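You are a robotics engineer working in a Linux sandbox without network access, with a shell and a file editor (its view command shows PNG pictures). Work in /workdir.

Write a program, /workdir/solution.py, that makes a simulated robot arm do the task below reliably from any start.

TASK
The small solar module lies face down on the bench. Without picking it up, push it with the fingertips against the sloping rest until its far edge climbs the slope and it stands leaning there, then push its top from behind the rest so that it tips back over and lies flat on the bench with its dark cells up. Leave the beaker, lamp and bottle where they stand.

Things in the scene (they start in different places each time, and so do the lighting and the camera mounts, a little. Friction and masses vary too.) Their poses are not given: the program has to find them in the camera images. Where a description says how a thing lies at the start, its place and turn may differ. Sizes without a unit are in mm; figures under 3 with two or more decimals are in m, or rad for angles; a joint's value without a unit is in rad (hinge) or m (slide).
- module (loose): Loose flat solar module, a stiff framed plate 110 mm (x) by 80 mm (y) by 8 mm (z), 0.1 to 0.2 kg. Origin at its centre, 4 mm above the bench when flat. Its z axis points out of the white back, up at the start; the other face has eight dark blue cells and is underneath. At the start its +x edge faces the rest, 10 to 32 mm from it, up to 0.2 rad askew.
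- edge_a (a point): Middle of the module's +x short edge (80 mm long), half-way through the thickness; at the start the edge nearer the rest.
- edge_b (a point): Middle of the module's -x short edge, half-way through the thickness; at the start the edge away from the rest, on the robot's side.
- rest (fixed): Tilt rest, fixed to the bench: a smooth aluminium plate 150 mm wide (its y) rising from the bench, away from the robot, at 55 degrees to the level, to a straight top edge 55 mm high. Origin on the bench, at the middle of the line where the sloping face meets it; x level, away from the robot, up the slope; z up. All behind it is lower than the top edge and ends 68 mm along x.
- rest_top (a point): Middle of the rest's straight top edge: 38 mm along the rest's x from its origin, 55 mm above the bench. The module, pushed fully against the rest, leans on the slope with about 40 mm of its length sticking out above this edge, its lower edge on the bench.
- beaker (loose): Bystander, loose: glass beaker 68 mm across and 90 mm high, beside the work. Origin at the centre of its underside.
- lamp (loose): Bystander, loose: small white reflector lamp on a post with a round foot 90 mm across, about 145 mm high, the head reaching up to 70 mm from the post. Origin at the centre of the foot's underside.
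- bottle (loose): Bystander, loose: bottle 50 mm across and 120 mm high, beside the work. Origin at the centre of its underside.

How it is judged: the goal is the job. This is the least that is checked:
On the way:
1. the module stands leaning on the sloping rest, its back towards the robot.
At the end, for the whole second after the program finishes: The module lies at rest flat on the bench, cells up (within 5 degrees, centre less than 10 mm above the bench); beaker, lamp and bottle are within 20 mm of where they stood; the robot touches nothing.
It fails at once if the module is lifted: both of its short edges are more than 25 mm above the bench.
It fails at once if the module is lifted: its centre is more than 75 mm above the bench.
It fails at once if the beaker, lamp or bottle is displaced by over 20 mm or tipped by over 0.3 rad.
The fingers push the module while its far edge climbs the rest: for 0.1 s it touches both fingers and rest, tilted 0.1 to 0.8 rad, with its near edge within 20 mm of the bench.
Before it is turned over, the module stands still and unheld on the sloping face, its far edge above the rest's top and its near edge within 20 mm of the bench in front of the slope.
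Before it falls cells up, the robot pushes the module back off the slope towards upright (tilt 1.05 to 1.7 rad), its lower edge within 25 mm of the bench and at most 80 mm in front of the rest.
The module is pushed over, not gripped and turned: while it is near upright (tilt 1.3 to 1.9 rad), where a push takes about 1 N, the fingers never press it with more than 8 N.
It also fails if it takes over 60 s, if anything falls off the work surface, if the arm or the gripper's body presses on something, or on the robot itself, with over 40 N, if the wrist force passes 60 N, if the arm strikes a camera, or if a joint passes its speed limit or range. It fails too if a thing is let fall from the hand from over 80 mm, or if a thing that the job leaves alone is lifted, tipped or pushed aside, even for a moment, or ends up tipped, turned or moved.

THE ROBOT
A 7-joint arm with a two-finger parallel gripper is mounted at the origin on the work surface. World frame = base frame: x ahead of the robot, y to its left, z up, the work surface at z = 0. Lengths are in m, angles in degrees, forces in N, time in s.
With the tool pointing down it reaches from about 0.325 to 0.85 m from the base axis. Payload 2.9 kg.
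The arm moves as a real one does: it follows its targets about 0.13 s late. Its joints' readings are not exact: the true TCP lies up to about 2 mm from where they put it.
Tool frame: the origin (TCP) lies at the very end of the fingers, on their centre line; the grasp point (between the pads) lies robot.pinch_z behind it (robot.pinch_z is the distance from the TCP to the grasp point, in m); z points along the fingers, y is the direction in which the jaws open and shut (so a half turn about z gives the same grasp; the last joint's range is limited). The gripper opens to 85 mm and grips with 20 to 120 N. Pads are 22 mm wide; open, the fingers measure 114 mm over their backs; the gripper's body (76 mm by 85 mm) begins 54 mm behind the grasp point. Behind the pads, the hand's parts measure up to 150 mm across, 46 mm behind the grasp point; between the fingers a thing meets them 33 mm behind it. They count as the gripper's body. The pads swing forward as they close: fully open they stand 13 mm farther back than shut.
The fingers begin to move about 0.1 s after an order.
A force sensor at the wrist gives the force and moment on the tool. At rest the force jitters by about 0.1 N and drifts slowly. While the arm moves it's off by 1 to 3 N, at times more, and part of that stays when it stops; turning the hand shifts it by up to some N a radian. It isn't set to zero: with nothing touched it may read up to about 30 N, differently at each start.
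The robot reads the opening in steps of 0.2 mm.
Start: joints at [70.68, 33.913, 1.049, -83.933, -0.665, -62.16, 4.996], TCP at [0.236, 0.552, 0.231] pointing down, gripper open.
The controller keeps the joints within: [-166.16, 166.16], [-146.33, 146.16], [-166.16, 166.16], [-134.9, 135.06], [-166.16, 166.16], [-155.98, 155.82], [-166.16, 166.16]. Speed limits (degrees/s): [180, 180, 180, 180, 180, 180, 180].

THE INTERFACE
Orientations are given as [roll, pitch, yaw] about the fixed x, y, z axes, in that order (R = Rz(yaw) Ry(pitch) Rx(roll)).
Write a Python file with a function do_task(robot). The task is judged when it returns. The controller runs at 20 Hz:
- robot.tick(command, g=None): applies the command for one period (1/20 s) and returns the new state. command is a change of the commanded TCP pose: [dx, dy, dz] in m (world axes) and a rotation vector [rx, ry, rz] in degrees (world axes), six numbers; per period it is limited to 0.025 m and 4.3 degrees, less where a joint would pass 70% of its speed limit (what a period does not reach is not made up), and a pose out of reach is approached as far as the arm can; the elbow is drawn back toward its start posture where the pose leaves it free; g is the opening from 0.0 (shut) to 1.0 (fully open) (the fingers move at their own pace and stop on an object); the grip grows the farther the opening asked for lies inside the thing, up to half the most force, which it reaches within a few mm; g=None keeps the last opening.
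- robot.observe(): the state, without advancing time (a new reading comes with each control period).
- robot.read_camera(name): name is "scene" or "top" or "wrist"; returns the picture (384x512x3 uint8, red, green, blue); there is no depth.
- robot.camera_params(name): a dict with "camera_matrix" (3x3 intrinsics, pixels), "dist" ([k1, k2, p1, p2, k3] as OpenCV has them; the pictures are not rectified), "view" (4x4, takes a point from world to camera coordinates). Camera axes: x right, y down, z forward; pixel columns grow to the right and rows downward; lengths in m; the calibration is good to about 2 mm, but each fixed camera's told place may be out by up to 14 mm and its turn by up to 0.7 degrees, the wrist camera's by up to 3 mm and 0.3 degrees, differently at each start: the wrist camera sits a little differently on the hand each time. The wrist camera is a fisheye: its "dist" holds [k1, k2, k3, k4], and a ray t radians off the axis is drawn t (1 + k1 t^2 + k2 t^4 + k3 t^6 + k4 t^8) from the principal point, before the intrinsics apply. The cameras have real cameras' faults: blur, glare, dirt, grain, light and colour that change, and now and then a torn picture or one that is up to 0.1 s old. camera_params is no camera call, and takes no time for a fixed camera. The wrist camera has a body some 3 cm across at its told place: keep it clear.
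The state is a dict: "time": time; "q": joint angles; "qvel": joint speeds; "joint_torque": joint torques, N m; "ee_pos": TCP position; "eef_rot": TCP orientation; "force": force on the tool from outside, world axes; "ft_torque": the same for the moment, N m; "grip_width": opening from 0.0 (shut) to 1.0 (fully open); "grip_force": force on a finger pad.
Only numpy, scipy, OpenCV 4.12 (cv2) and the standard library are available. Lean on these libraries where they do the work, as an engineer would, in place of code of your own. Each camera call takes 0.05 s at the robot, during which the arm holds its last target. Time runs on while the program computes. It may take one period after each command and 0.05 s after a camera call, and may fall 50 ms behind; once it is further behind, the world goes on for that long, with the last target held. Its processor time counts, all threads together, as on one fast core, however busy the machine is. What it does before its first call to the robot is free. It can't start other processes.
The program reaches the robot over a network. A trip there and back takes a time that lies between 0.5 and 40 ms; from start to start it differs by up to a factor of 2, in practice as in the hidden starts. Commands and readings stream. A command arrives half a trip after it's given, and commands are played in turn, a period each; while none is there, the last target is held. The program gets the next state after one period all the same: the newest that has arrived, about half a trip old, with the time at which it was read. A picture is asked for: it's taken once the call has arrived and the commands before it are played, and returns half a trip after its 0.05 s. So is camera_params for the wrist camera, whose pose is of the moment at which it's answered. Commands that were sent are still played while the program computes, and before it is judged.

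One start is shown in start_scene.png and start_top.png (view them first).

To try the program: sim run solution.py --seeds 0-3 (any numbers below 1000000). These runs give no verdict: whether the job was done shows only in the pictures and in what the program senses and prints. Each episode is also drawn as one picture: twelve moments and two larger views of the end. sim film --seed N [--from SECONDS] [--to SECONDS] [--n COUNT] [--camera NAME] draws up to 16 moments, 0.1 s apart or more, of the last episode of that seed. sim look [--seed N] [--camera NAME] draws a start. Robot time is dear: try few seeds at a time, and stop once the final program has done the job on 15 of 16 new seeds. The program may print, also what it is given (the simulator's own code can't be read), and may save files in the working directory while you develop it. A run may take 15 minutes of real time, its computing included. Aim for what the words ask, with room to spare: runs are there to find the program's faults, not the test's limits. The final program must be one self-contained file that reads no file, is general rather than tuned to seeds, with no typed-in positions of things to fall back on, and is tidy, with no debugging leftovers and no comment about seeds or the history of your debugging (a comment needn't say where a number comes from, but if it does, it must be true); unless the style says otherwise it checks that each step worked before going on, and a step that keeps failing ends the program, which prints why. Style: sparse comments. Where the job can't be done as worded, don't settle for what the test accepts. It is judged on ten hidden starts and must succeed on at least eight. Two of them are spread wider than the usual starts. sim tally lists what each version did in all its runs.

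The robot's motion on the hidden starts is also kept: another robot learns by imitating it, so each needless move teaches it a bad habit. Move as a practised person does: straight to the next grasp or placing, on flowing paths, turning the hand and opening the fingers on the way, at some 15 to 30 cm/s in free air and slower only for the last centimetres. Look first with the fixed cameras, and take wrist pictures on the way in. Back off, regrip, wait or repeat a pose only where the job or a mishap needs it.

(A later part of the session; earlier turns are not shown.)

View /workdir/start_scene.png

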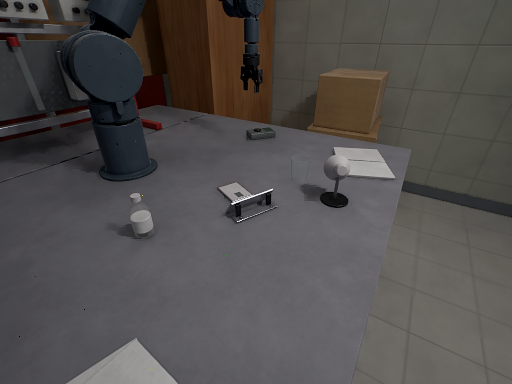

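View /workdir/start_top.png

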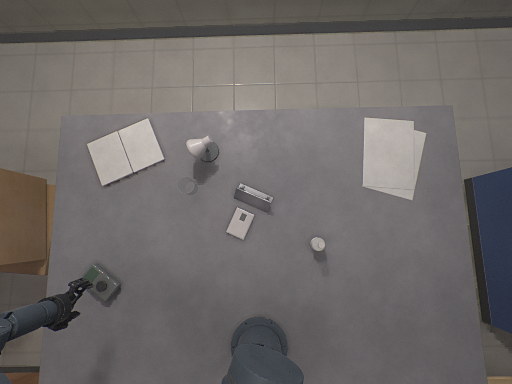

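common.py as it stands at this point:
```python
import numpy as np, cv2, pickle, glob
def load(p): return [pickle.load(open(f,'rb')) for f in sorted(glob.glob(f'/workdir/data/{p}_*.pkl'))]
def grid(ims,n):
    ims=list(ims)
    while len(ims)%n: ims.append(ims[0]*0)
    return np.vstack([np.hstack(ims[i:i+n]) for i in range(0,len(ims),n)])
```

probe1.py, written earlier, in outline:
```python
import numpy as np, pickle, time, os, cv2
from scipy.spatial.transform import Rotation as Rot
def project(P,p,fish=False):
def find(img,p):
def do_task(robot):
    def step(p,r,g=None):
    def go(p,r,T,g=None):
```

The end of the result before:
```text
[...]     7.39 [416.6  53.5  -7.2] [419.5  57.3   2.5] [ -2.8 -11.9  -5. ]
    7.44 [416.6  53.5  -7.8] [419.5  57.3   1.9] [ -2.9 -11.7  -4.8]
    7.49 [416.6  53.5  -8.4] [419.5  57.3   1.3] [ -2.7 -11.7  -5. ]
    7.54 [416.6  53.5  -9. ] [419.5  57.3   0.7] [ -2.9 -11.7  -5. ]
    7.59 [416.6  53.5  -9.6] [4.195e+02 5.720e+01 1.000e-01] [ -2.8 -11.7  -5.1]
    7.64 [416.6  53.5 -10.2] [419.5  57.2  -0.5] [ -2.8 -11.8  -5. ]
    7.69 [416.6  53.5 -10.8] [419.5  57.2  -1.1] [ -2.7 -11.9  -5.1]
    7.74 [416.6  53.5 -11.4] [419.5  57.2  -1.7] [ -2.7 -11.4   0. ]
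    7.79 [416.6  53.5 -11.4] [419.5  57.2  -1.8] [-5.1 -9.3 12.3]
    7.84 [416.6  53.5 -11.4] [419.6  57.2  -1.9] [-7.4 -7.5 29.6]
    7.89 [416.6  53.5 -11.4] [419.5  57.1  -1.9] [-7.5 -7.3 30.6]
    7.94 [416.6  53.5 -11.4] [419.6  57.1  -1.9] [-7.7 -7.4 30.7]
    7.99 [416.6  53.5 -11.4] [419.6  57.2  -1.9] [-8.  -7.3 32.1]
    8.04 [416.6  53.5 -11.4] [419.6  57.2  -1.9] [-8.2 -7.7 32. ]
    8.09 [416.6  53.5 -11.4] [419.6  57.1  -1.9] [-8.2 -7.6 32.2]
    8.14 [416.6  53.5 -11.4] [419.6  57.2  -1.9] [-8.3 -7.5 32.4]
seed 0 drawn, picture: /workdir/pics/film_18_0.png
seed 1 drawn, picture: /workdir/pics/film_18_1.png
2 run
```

```bash
cd /workdir; python3 -c "
from common import *
np.set_printoptions(precision=1,suppress=True,linewidth=150)
D=load('p1')
for p,s in D[0]['log'][:112]: print(round(s['time'],2),p*1e3,s['ee_pos']*1e3,s['eef_rot'],s['force'],round(s['grip_width'],3))
cv2.imwrite('m.png',grid([w[0][...,::-1] for d in D for w in d['w']],3))
"
```

View /workdir/m.png

View /workdir/pics/film_18_0.png

```text
0.16 [233.2 547.4 223.2] [232.8 547.8 222.9] [-180.     1.    66.9] [  6.1  12.8 -21. ] 1.0
0.21 [234.1 545.7 223. ] [233.2 547.7 223. ] [-180.     0.9   66.9] [  6.5  12.6 -20.6] 1.0
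0.26 [235.5 543.1 222.9] [233.2 547.8 223.2] [-180.     0.9   66.9] [  6.5  12.8 -20.5] 0.947
0.31 [237.4 539.4 222.6] [232.9 547.9 223.1] [-180.     0.9   66.9] [  6.1  12.7 -20.9] 0.87
0.36 [239.8 534.8 222.3] [233.4 547.1 223.2] [180.    0.9  66.7] [  5.8  14.3 -20.9] 0.789
0.41 [242.7 529.4 222. ] [235.1 544.2 224.1] [179.9   0.9  66.3] [  5.6  12.8 -20.7] 0.707
0.46 [246.1 523.  221.5] [237.7 541.  225.2] [179.9   0.7  65.6] [  6.1  13.5 -20.3] 0.619
0.51 [249.9 515.8 221.1] [241.2 536.  226.2] [179.9   0.5  64.6] [  6.1  13.4 -20.8] 0.529
0.56 [254.1 507.9 220.5] [245.2 529.9 227.3] [179.9   0.3  63.6] [  6.2  13.5 -21. ] 0.456
0.61 [258.7 499.2 220. ] [249.5 523.1 228.1] [179.9   0.2  62.4] [  6.3  13.1 -20.2] 0.451
0.66 [263.6 489.8 219.4] [254.  515.7 228.5] [179.9   0.1  61.1] [  6.5  13.2 -20.3] 0.451
0.71 [268.9 479.8 218.7] [258.7 507.4 228.4] [179.9  -0.   59.7] [  6.2  12.6 -20.2] 0.451
0.76 [274.5 469.2 218. ] [263.7 498.4 228.1] [179.9  -0.1  58.3] [  6.   12.2 -19.9] 0.451
0.81 [280.4 458.1 217.3] [269.  488.7 227.6] [179.9  -0.1  56.7] [  6.6  12.4 -20.7] 0.451
0.86 [286.6 446.4 216.5] [274.4 478.4 226.9] [179.9  -0.1  55. ] [  7.8  11.7 -20.5] 0.451
0.91 [293.  434.2 215.7] [280.1 467.7 226.3] [179.9  -0.1  53.3] [  7.5  12.2 -21.1] 0.451
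0.96 [299.7 421.6 214.9] [286.1 456.4 225.6] [179.9  -0.2  51.4] [  7.1  12.  -20.7] 0.451
1.01 [306.5 408.7 214. ] [292.4 444.6 225. ] [179.9  -0.2  49.5] [  8.4  12.7 -21. ] 0.451
1.06 [313.6 395.3 213.1] [298.9 432.3 224.3] [179.9  -0.2  47.5] [  8.   12.8 -20.6] 0.451
1.11 [320.8 381.7 212.2] [305.6 419.6 223.6] [179.9  -0.3  45.4] [  8.5  12.5 -20.7] 0.451
1.16 [328.1 367.9 211.3] [312.6 406.6 222.8] [179.9  -0.3  43.3] [  8.8  12.1 -20.5] 0.451
1.21 [335.5 353.8 210.4] [319.7 393.2 222. ] [179.9  -0.3  41.1] [  9.3  12.7 -20.8] 0.451
1.26 [343.1 339.5 209.5] [327.  379.5 221.1] [179.9  -0.4  38.9] [  8.6  11.8 -20.6] 0.451
1.31 [350.7 325.1 208.5] [334.3 365.6 220.2] [179.8  -0.4  36.6] [  7.9  11.9 -20.9] 0.451
1.36 [358.3 310.6 207.6] [341.8 351.5 219.4] [179.8  -0.4  34.3] [  9.2  12.7 -21.3] 0.451
1.41 [366.  296.1 206.6] [349.3 337.2 218.5] [179.9  -0.5  32. ] [  9.4  11.9 -21. ] 0.451
1.46 [373.7 281.6 205.6] [356.9 322.9 217.6] [179.9  -0.5  29.7] [  9.6  10.8 -21.2] 0.451
1.51 [381.3 267.1 204.7] [364.5 308.4 216.7] [179.9  -0.5  27.3] [ 10.4  11.2 -20.9] 0.451
1.56 [388.9 252.7 203.7] [372.2 293.9 215.7] [179.9  -0.6  25. ] [  9.3  11.  -20.4] 0.451
1.61 [396.5 238.5 202.8] [379.8 279.5 214.9] [179.9  -0.6  22.6] [ 10.1  11.4 -20.2] 0.451
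1.66 [403.9 224.4 201.9] [387.5 265.3 214.7] [179.9  -0.7  20.3] [ 10.5  10.1 -20.2] 0.451
1.71 [411.2 210.5 201. ] [395.2 251.3 214.7] [-180.    -0.8   17.9] [ 10.9  10.3 -20.7] 0.451
1.76 [418.4 196.9 200.1] [403.  237.4 215. ] [-179.9   -1.    15.6] [ 10.3  10.  -21.2] 0.451
1.81 [425.5 183.6 199.2] [410.8 223.7 215.5] [-179.8   -1.2   13.3] [ 10.4  10.1 -20.7] 0.451
1.86 [432.3 170.6 198.3] [417.9 209.8 215.3] [-179.7   -1.3   11.1] [ 11.8   8.8 -20. ] 0.451
1.91 [439.  158.  197.5] [423.7 195.5 213.8] [-179.8   -1.2    8.9] [ 11.2   8.7 -20.2] 0.451
1.96 [445.4 145.8 196.7] [428.9 181.4 211.9] [-179.8   -1.     6.7] [ 11.8   8.2 -20.4] 0.451
2.01 [451.6 134.2 195.9] [433.4 167.5 209.9] [-179.9   -0.8    4.6] [ 10.6   7.8 -20.7] 0.451
2.06 [457.5 123.  195.2] [439.4 155.  208.6] [-179.9   -0.7    2.5] [ 11.    8.3 -20.6] 0.451
2.11 [463.1 112.4 194.5] [446.  143.3 207.8] [-179.9   -0.8    0.6] [ 10.9   8.4 -20.4] 0.451
2.16 [468.4 102.4 193.8] [452.6 132.1 207.1] [-179.9   -0.9   -1.3] [ 10.7   8.2 -20.8] 0.451
2.21 [473.3  93.  193.2] [458.8 121.3 206.4] [-179.8   -1.    -3.1] [ 10.1   7.7 -20.4] 0.451
2.26 [477.9  84.3 192.6] [464.8 111.1 205.7] [-179.8   -1.1   -4.7] [ 11.6   7.9 -20. ] 0.451
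2.31 [482.1  76.4 192.1] [470.5 101.4 205.1] [-179.8   -1.2   -6.3] [ 11.2   8.  -19.8] 0.451
2.36 [485.9  69.2 191.6] [475.8  92.3 204.4] [-179.8   -1.3   -7.8] [ 11.    7.7 -20.8] 0.451
2.41 [489.3  62.9 191.2] [480.9  83.7 203.9] [-179.8   -1.4   -9.2] [ 11.8   7.3 -20.7] 0.451
2.46 [492.2  57.4 190.9] [485.5  75.5 203.6] [-179.7   -1.6  -10.5] [ 11.3   7.1 -20.8] 0.451
2.51 [494.6  52.8 190.6] [489.7  67.8 203.3] [-179.8   -1.7  -11.7] [ 10.8   6.5 -20.9] 0.451
2.56 [496.5  49.1 190.3] [493.3  60.8 203.1] [-179.8   -1.8  -12.8] [ 12.    6.7 -20.2] 0.451
2.61 [497.9  46.5 190.1] [495.4  54.7 203.2] [-179.8   -1.7  -13.7] [ 11.2   5.9 -20.5] 0.451
2.66 [498.8  44.8 190. ] [497.3  50.6 202.8] [-179.8   -1.6  -14.4] [ 11.2   5.7 -20. ] 0.451
2.71 [499.1  44.3 190. ] [499.2  49.  201.6] [-179.8   -1.4  -14.9] [ 11.3   6.4 -20.5] 0.451
2.76 [499.1  44.3 190. ] [500.6  48.8 200.3] [-179.7   -1.3  -15.2] [ 11.8   6.9 -20.8] 0.451
2.81 [499.1  44.3 190. ] [501.1  49.  199.2] [-179.7   -1.1  -15.4] [ 11.4   6.9 -20.8] 0.451
2.86 [499.1  44.3 190. ] [501.2  48.9 198.5] [-179.7   -1.   -15.3] [ 11.    6.8 -20.6] 0.451
2.91 [499.1  44.3 190. ] [501.6  48.7 198.3] [-179.8   -1.   -15.3] [ 11.2   6.4 -20.4] 0.451
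2.96 [499.1  44.3 190. ] [502.1  48.7 198.1] [-179.9   -1.   -15.2] [ 11.4   6.9 -20.2] 0.451
3.08 [499.1  44.3 188.7] [502.7  48.9 197.2] [180.   -0.9 -15.1] [ 11.5   6.9 -20.6] 0.451
3.12 [499.1  44.3 185. ] [502.8  48.9 197.1] [180.   -0.9 -15.1] [ 11.3   7.  -20.7] 0.451
3.17 [499.1  44.3 179.4] [503.1  49.  196.8] [180.   -0.9 -15.1] [ 11.2   6.7 -20.6] 0.451
3.23 [499.1  44.3 172.2] [503.   49.4 196.1] [-180.    -0.8  -15. ] [ 11.7   6.6 -19.5] 0.451
3.27 [499.1  44.3 163.8] [503.   49.6 193.7] [-179.9   -0.9  -15. ] [ 10.5   7.  -19.1] 0.451
3.33 [499.1  44.3 154.6] [504.3  49.4 188.5] [-179.8   -1.2  -15. ] [ 12.3   6.4 -19.1] 0.451
3.38 [499.1  44.3 145. ] [504.1  48.8 180.6] [-179.9   -1.2  -15.1] [ 10.8   6.4 -20.3] 0.451
3.42 [499.1  44.3 135.4] [503.6  48.3 171.7] [-180.    -1.1  -15.1] [ 10.8   6.7 -19.9] 0.451
3.48 [499.1  44.3 126.2] [503.4  47.7 162.3] [179.9  -1.1 -15. ] [ 11.2   7.  -20.5] 0.451
3.52 [499.1  44.3 117.8] [503.4  47.  152.5] [179.7  -1.  -14.9] [ 11.7   6.6 -21. ] 0.451
3.58 [499.1  44.3 110.6] [503.3  47.  142.8] [179.7  -1.  -14.9] [ 11.4   6.5 -20.8] 0.451
3.62 [499.1  44.3 105. ] [502.9  47.1 133.6] [179.7  -0.9 -14.9] [ 10.9   6.7 -21.6] 0.451
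3.67 [499.1  44.3 101.3] [502.6  47.1 125.4] [179.7  -0.8 -14.9] [ 10.8   6.8 -21.2] 0.451
3.73 [499.1  44.3 100. ] [502.3  47.  118.5] [179.7  -0.8 -14.9] [ 10.6   6.6 -21.1] 0.451
3.77 [499.1  44.3 100. ] [502.1  47.2 113.2] [179.7  -0.8 -14.9] [ 11.3   6.6 -21.2] 0.451
3.83 [499.1  44.3 100. ] [501.7  47.3 109.9] [179.7  -0.7 -14.9] [ 11.3   6.7 -21.5] 0.451
3.88 [499.1  44.3 100. ] [501.6  47.5 108.7] [179.8  -0.8 -15. ] [ 11.2   6.7 -21.1] 0.451
3.92 [499.1  44.3 100. ] [501.9  47.7 108.6] [179.9  -0.8 -15. ] [ 11.1   6.8 -20.3] 0.451
3.98 [499.1  44.3 100. ] [502.   48.1 108.1] [179.9  -0.8 -14.9] [ 11.4   6.7 -20.3] 0.451
4.09 [499.1  44.3  98.6] [501.1  48.9 106.8] [-180.    -0.7  -15.1] [ 11.1   7.  -20.5] 0.451
4.14 [499.1  44.3  94.8] [501.   49.1 106.4] [-180.    -0.7  -15.2] [ 11.    6.6 -20.5] 0.451
4.19 [499.1  44.3  89.2] [501.4  49.1 105.9] [-179.9   -0.8  -15.2] [ 10.9   6.7 -20.4] 0.451
4.24 [499.1  44.3  82.4] [502.7  49.1 105.1] [-179.9   -1.   -15.1] [ 11.1   6.6 -19.6] 0.451
4.29 [499.1  44.3  75. ] [504.4  49.2 103.1] [-179.7   -1.3  -15.1] [ 11.2   6.9 -19. ] 0.451
4.34 [499.1  44.3  67.6] [505.1  49.3  98.1] [-179.7   -1.4  -15.1] [ 11.3   6.7 -19.5] 0.451
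4.39 [499.1  44.3  60.8] [504.6  49.1  90.7] [-179.8   -1.4  -15.1] [ 10.9   7.2 -20.1] 0.451
4.44 [499.1  44.3  55.2] [503.7  48.6  82.3] [-179.9   -1.2  -15.1] [ 11.4   6.7 -20.3] 0.451
4.49 [499.1  44.3  51.4] [502.5  48.1  73.8] [180.   -1.  -15.1] [ 11.2   7.3 -21.2] 0.451
4.54 [499.1  44.3  50. ] [501.3  47.6  66.1] [179.8  -0.8 -15. ] [ 11.4   7.3 -21.6] 0.451
4.59 [499.1  44.3  50. ] [500.4  47.3  60.4] [179.7  -0.7 -15. ] [ 11.4   6.8 -22. ] 0.451
4.64 [499.1  44.3  50. ] [499.9  47.1  57.1] [179.7  -0.6 -15. ] [ 11.3   6.7 -21.6] 0.451
4.69 [499.1  44.3  50. ] [500.   47.3  56.1] [179.8  -0.6 -15. ] [ 10.8   6.6 -21.2] 0.451
4.74 [499.1  44.3  50. ] [500.8  47.5  56.5] [179.8  -0.7 -15. ] [ 11.2   6.6 -20. ] 0.451
4.79 [499.1  44.3  50. ] [501.1  47.8  56.3] [179.9  -0.8 -15. ] [ 11.5   6.7 -20.3] 0.451
4.91 [498.7  44.4  49.3] [500.3  48.4  55.5] [179.9  -0.7 -15.1] [ 11.3   7.  -20.6] 0.451
4.96 [497.6  44.7  47.2] [500.3  48.2  55.4] [179.9  -0.7 -15.1] [ 11.2   6.8 -20.5] 0.451
5.01 [496.   45.1  44.1] [500.3  48.1  55. ] [179.9  -0.7 -15.1] [ 11.4   6.5 -20.4] 0.451
5.06 [494.1  45.6  40.1] [500.3  48.3  54.4] [179.9  -0.8 -15.1] [ 11.4   6.5 -20.4] 0.451
5.11 [491.8  46.2  35.7] [500.   48.9  53.3] [180.   -1.  -15.1] [ 11.    6.6 -20.3] 0.451
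5.16 [489.4  46.9  31. ] [499.4  49.4  51.8] [-179.9   -1.2  -15. ] [ 10.7   6.6 -20.8] 0.451
5.21 [487.   47.5  26.3] [498.7  49.8  49.8] [-179.9   -1.4  -15. ] [ 11.5   6.5 -19.7] 0.451
5.26 [484.8  48.1  21.9] [497.2  49.8  46.2] [-179.9   -1.5  -14.9] [ 11.8   6.5 -19.4] 0.451
5.31 [482.8  48.7  17.9] [494.4  49.8  41. ] [-180.    -1.4  -14.8] [ 11.6   6.2 -20.7] 0.451
5.36 [481.2  49.1  14.8] [491.2  50.2  35.4] [180.   -1.2 -14.9] [ 11.2   6.9 -20. ] 0.451
5.41 [480.1  49.4  12.7] [488.   50.7  30. ] [180.   -1.1 -15. ] [ 10.7   7.4 -21.2] 0.451
5.46 [479.7  49.5  12. ] [485.2  51.1  25.3] [179.9  -0.9 -15.1] [ 10.6   6.7 -20.9] 0.451
5.51 [479.7  49.5  12. ] [483.2  51.2  22. ] [179.9  -0.8 -15.1] [ 10.7   6.5 -20.9] 0.451
5.56 [479.7  49.5  12. ] [482.2  51.4  20.1] [179.8  -0.8 -15.1] [ 11.    6.8 -20.8] 0.451
5.61 [479.7  49.5  12. ] [482.1  51.6  19.6] [179.8  -0.8 -15.1] [ 11.    7.  -20.7] 0.451
5.66 [479.7  49.5  12. ] [482.5  51.8  19.7] [179.9  -0.9 -15.1] [ 11.5   6.8 -20.3] 0.451
5.71 [479.7  49.5  12. ] [482.7  52.1  19.7] [179.9  -0.9 -15.1] [ 11.6   6.6 -20.2] 0.451
5.76 [479.7  49.5  12. ] [482.4  52.3  19.4] [179.9  -0.9 -15.2] [ 11.3   6.6 -20.6] 0.451
5.81 [479.7  49.5  11.4] [482.2  52.6  19.3] [179.9  -0.8 -15.2] [ 11.3   7.  -20.4] 0.451
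5.86 [479.7  49.5  10.8] [482.2  53.   19.2] [180.   -0.8 -15.2] [ 11.3   6.9 -20.3] 0.451
5.91 [479.7  49.5  10.2] [482.1  53.3  18.9] [180.   -0.8 -15.2] [ 11.2   6.8 -20.6] 0.451
```

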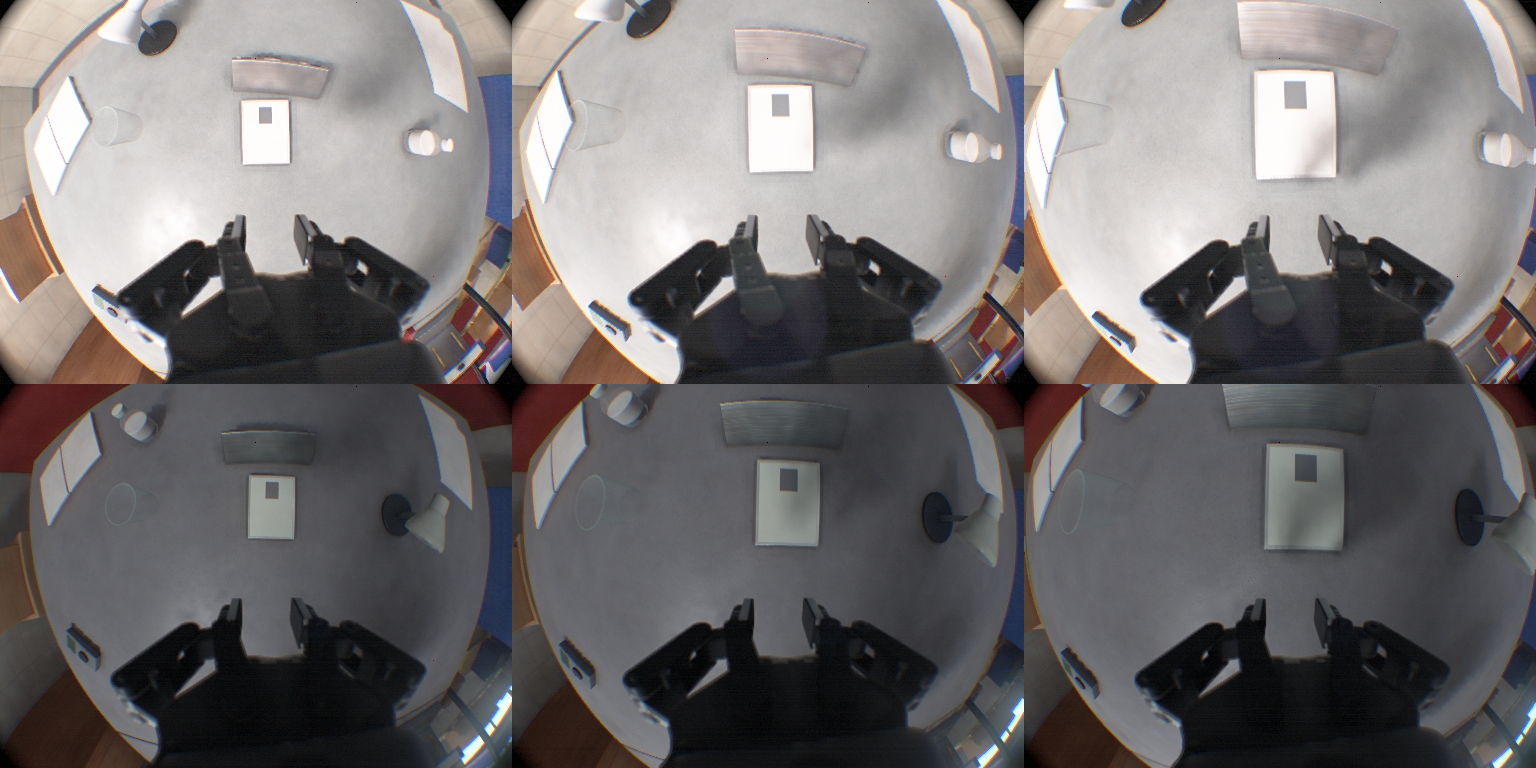

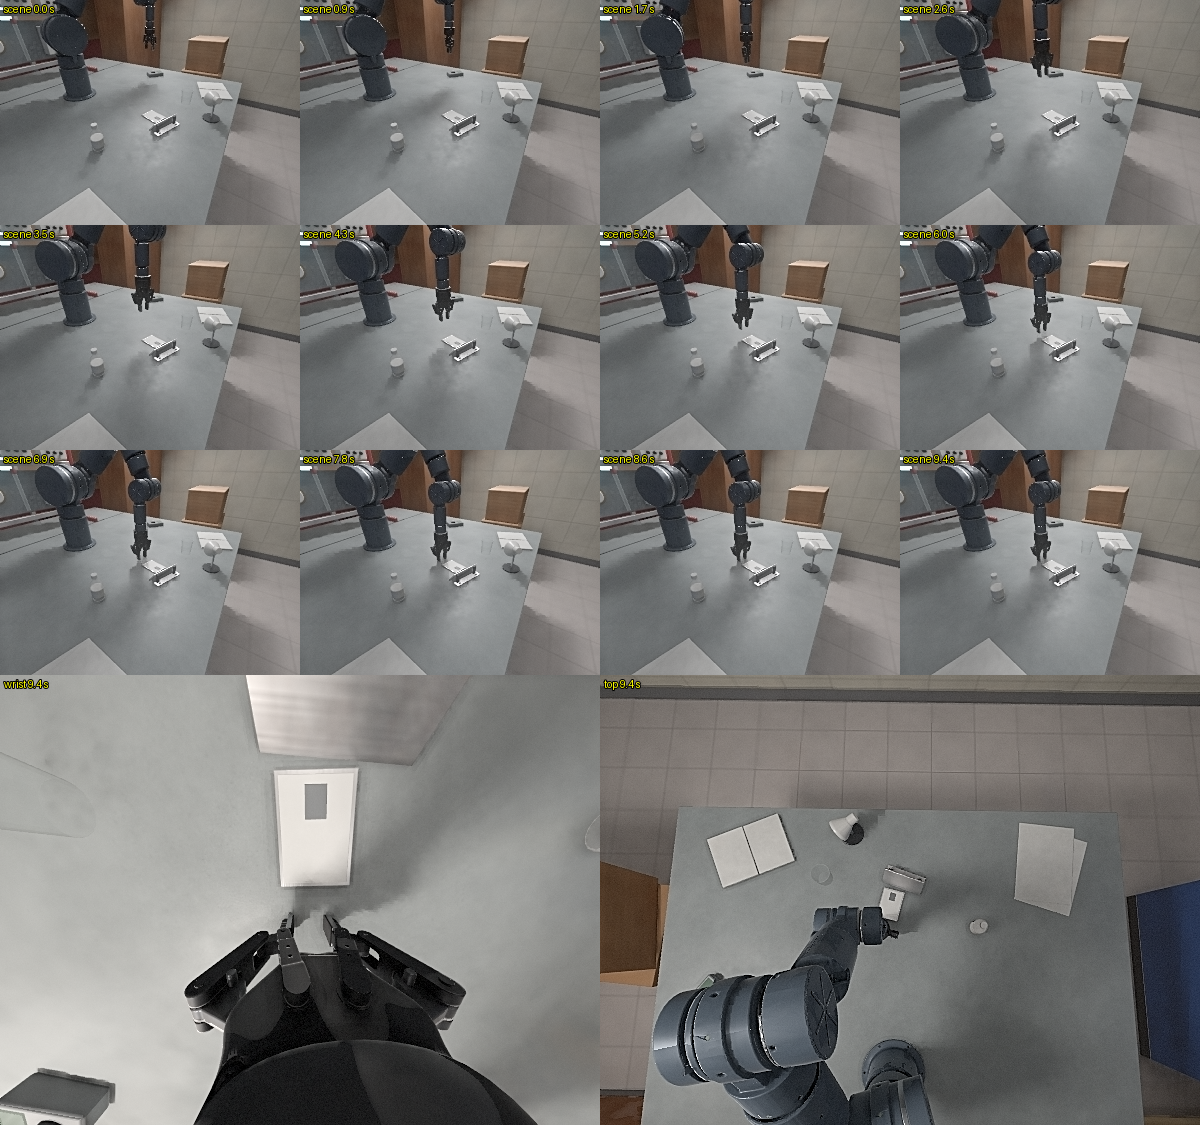

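```bash
cd /workdir; rm touch; cat > vis.py <<'E'
import cv2
import numpy as np
from scipy.interpolate import BSpline
from scipy.spatial.transform import Rotation

LENGTH, WIDTH, THICK = 0.110, 0.080, 0.008
SLOPE, REST_HEIGHT, REST_WIDTH = np.radians(55), 0.055, 0.150
REST_RUN = REST_HEIGHT / np.tan(SLOPE)


class Frame:
    """A place, turned by yaw about the vertical and with its x axis raised by tilt."""

    def __init__(self, origin, yaw=0.0, tilt=0.0):
        self.origin, self.yaw = np.asarray(origin, float), yaw
        self.axes = Rotation.from_euler("yz", [-tilt, yaw]).as_matrix()

    def world(self, *point):
        return self.origin + np.stack(np.broadcast_arrays(*point), -1) @ self.axes.T

    def local(self, point):
        return (point - self.origin) @ self.axes


class Picture:
    def __init__(self, image, params, fisheye=False):
        self.image = cv2.GaussianBlur(image.astype(np.float32), (0, 0), 0.6)
        self.K, self.dist = params["camera_matrix"], params["dist"]
        self.view, self.fisheye = np.array(params["view"]), fisheye

    def sample(self, points):
        """Colours seen at world points of any array shape."""
        x, y, z = self.view[:3, :3] @ points.reshape(-1, 3).T + self.view[:3, 3:]
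        if self.fisheye:
            r = np.hypot(x, y) + 1e-9
            t = np.arctan2(r, z)
            gain = t * np.polyval([*self.dist[::-1], 1], t * t) / r
        else:
            gain = np.polyval([*self.dist[[4, 1, 0]], 1], (x * x + y * y) / (z * z)) / z
        u, v = ((self.K[i, i] * gain * c + self.K[i, 2]).astype(np.float32).reshape(len(points), -1)
                for i, c in enumerate((x, y)))
        colours = cv2.remap(self.image, u, v, cv2.INTER_LINEAR, borderMode=cv2.BORDER_REPLICATE)
        return colours.reshape(points.shape)


def box(u, v, length, width, step):
    return (np.clip((length / 2 - abs(u)) / step + 0.5, 0, 1)
            * np.clip((width / 2 - abs(v)) / step + 0.5, 0, 1))


def white_back(u, v, step):
    return box(u, v, LENGTH - 0.002, WIDTH - 0.002, step) - box(u - 0.025, v, 0.030, 0.022, step)


def grid(half_x, half_y, step):
    nx, ny = round(half_x / step), round(half_y / step)
    return np.mgrid[-nx:nx + 1, -ny:ny + 1] * step


def match(picture, plane, face, reach, turns, step, scales=(1.0,)):
    """Finds a face of the module in a plane: (correlation, centre, turn, apparent scale)."""
    half = LENGTH / 2 + 0.022
    x, y = grid(half + reach[0], half + reach[1], step)
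    grey = picture.sample(plane.world(x, y, 0.0)).mean(-1)
    a, b = grid(half, half, step).astype(np.float32)
    found = []
    for turn in turns:
        u, v = a * np.cos(turn) + b * np.sin(turn), b * np.cos(turn) - a * np.sin(turn)
        for scale in scales:
            template = face(u / scale, v / scale, step).astype(np.float32)
            _, score, _, (j, i) = cv2.minMaxLoc(cv2.matchTemplate(grey, template, cv2.TM_CCOEFF_NORMED))
            found.append((score, i + len(a) // 2, j + len(a) // 2, turn, scale))
    score, i, j, turn, scale = max(found)
    return score, plane.world(x[i, j], y[i, j], 0.0), turn, scale


def outline_strength(picture, poses, lines, gap):
    """Contrast across lines on the sloping face for each candidate (x, y, yaw) of the rest."""
    t = np.linspace(0, 1, 12)[:, None]
    flat = np.array([[np.add(a, t * np.subtract(b, a)) + side * gap * np.array(normal) for side in (-1, 1)]
                     for a, b, normal in lines])
    x, y, z = flat[..., 0] * np.cos(SLOPE), flat[..., 1], flat[..., 0] * np.sin(SLOPE)
    px, py, yaw = poses.T[:, :, None, None, None]
    c, s = np.cos(yaw), np.sin(yaw)
    colours = picture.sample(np.stack(np.broadcast_arrays(px + c * x - s * y, py + s * x + c * y, z), -1))
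    steps = (colours[:, :, 0] - colours[:, :, 1]).reshape(len(poses), -1, 3, 4, 3).mean(3)
    return np.sqrt(np.linalg.norm(steps, axis=-1)).mean(2)


def find_rest(picture, module, gap):
    """Fits the outline of the sloping face ahead of the module: (contrast, frame)."""
    top, side = REST_HEIGHT / np.sin(SLOPE), REST_WIDTH / 2
    def rails(w):
        return [((h, -w), (h, w), (1, 0)) for h in (0, top)]
    flanks = [((0.004, w), (top - 0.004, w), (0, 1)) for w in (-side, side)]

    def around(pose, xs, ys, turns):
        x, y, turn = (g.ravel() for g in np.meshgrid(xs, ys, turns))
        yaw = pose[2] + turn
        c, s = np.cos(yaw), np.sin(yaw)
        return np.c_[pose[0] + c * x - s * y, pose[1] + s * x + c * y, yaw]

    edge = module.world(LENGTH / 2, 0, 0)
    poses = around([*edge[:2], module.yaw], np.arange(0.002, 0.05, 0.002), 0, np.arange(-0.36, 0.37, 0.03))
    seeds = poses[np.argsort(-outline_strength(picture, poses, rails(0.045), gap).sum(1))[:8]]
    poses = np.vstack([around(p, 0, np.arange(-0.06, 0.061, 0.003), 0) for p in seeds])
    outline = rails(side - 0.004) + flanks
    best = poses[outline_strength(picture, poses, outline, gap).sum(1).argmax()]
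    poses = around(best, np.linspace(-0.002, 0.002, 5), np.linspace(-0.002, 0.002, 3), np.linspace(-0.03, 0.03, 7))
    strength = outline_strength(picture, poses, outline, gap)
    k = strength.sum(1).argmax()
    return strength[k], Frame([*poses[k, :2], 0], poses[k, 2])
E
cat > tv.py <<'E'
from common import load,grid as G
from vis import *
import time
np.set_printoptions(precision=3,suppress=True)
from probe1 import project
def draw(img,p,fish,m,r,z=3):
    im=cv2.resize(img[...,::-1],None,fx=z,fy=z,interpolation=cv2.INTER_CUBIC)
    P=np.vstack([m.world(np.array([1,1,-1,-1])*.055,np.array([1,-1,-1,1])*.04,0.),r.world(np.array([0,0,REST_RUN,REST_RUN]),np.array([1,-1,-1,1])*.075,np.array([0,0,.055,.055]))])
    uv=(project(P,p,fish)+.5)*z-.5
    for q in uv: cv2.circle(im,tuple(int(round(a)) for a in q),2,(0,0,255),-1)
    return cv2.getRectSubPix(im,(380,380),tuple(map(float,uv.mean(0))))
if __name__=='__main__':
  o=[]
  for d in load('p0'):
    t=time.time()
    pic=Picture(d['top'][0],d['top_p'])
    sc,c,yaw,_=match(pic,Frame([.56,0,THICK]),white_back,(.22,.32),np.radians(np.arange(-60,61,3)),.003)
    m=Frame(c,yaw);t1=time.time();s,r=find_rest(pic,m,.004)
    print(round(sc,2),c,s,r.local(m.world(.055,0,0)),round(r.yaw-yaw,2),round(t1-t,3),round(time.time()-t1,3))
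    o.append(draw(d['top'][0],d['top_p'],False,m,r,5))
  for d in load('p1'):
    for img,p,st in d['w'][:2]:
        T=np.eye(4);T[:3,:3]=Rotation.from_euler('xyz',st['eef_rot'],degrees=True).as_matrix();T[:3,3]=st['ee_pos']
        print(np.linalg.inv(p['view']@T)[:3,3])
        t=time.time();pic=Picture(img,p,True)
        sc,c,yaw,_=match(pic,Frame([*d['mod'][1:3],THICK],d['mod'][3]),white_back,(.04,.04),np.radians(np.arange(-6,7,3)),.002)
        yaw+=d['mod'][3]
        sc,c,dy,k=match(pic,Frame(c,yaw),white_back,(.003,.003),[0],.001,np.arange(.94,1.061,.01))
        m=Frame(c,yaw);t1=time.time();s,r=find_rest(pic,m,.002)
        print(round(sc,2),c,k,s,r.local(m.world(.055,0,0)),round(r.yaw-yaw,2),round(t1-t,3),round(time.time()-t1,3))
        o.append(draw(img,p,True,m,r,2))
  cv2.imwrite('m.png',G(o,5))
E
OMP_NUM_THREADS=1 python3 tv.py
```

View /workdir/m.png

```text
0.93 [0.587 0.021 0.008] [2.188 7.867 5.989 2.832] [-0.018  0.019  0.008] -0.08 0.049 0.005
0.93 [ 0.596 -0.087  0.008] [5.15  4.998 3.705 5.689] [-0.016 -0.001  0.008] 0.19 0.047 0.005
0.93 [0.497 0.018 0.008] [6.331 4.665 2.871 7.049] [-0.028 -0.009  0.008] 0.16 0.043 0.005
0.92 [0.542 0.123 0.008] [3.477 7.198 3.244 3.683] [-0.019 -0.012  0.008] 0.11 0.043 0.006
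0.93 [0.524 0.042 0.008] [2.904 6.95  5.037 2.694] [-0.028 -0.006  0.008] 0.02 0.046 0.005
0.93 [0.485 0.117 0.008] [6.468 5.689 4.857 7.121] [-0.026 -0.013  0.008] 0.16 0.039 0.005
0.93 [0.533 0.027 0.008] [ 3.858 10.705  4.519  5.409] [-0.013  0.003  0.008] 0.03 0.04 0.005
0.95 [ 0.485 -0.033  0.008] [3.245 5.699 3.38  5.593] [-0.022 -0.009  0.008] 0.0 0.039 0.005
0.93 [0.545 0.117 0.008] [5.957 8.473 3.983 6.667] [-0.021  0.024  0.008] -0.14 0.039 0.005
0.91 [ 0.611 -0.033  0.008] [5.955 5.33  3.67  6.101] [-0.014  0.025  0.008] -0.16 0.039 0.005
0.93 [ 0.488 -0.018  0.008] [3.033 8.488 6.509 2.46 ] [-0.025 -0.006  0.008] -0.14 0.039 0.005
0.94 [ 0.599 -0.021  0.008] [4.993 4.896 4.916 4.844] [-0.023 -0.019  0.008] 0.16 0.04 0.005
0.67 [0.485 0.003 0.008] [6.69  7.69  5.385 5.767] [-0.031  0.009  0.008] 0.15 0.039 0.005
0.93 [0.602 0.12  0.008] [5.203 3.984 4.551 5.953] [-0.031  0.005  0.008] 0.22 0.041 0.005
0.9 [0.527 0.021 0.008] [5.752 6.899 6.657 6.088] [-0.017  0.006  0.008] -0.08 0.041 0.005
0.96 [0.503 0.108 0.008] [5.013 6.392 3.468 5.537] [-0.017 -0.015  0.008] 0.04 0.04 0.005
[ 0.065 -0.011 -0.143]
0.87 [0.578 0.023 0.008] 1.0 [3.622 9.095 5.071 4.898] [-0.016  0.019  0.008] -0.06 0.027 0.005
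[ 0.065 -0.011 -0.143]
0.85 [0.578 0.023 0.008] 1.0 [3.928 6.711 4.099 6.676] [-0.014  0.021  0.008] -0.04 0.026 0.005
[ 0.065 -0.011 -0.143]
0.94 [0.532 0.03  0.008] 1.0 [4.157 6.26  1.836 3.706] [-0.026 -0.007  0.008] 0.01 0.025 0.005
[ 0.065 -0.011 -0.143]
0.83 [0.53  0.032 0.008] 1.0 [4.124 6.01  2.825 5.134] [-0.024 -0.003  0.008] 0.0 0.024 0.006
```

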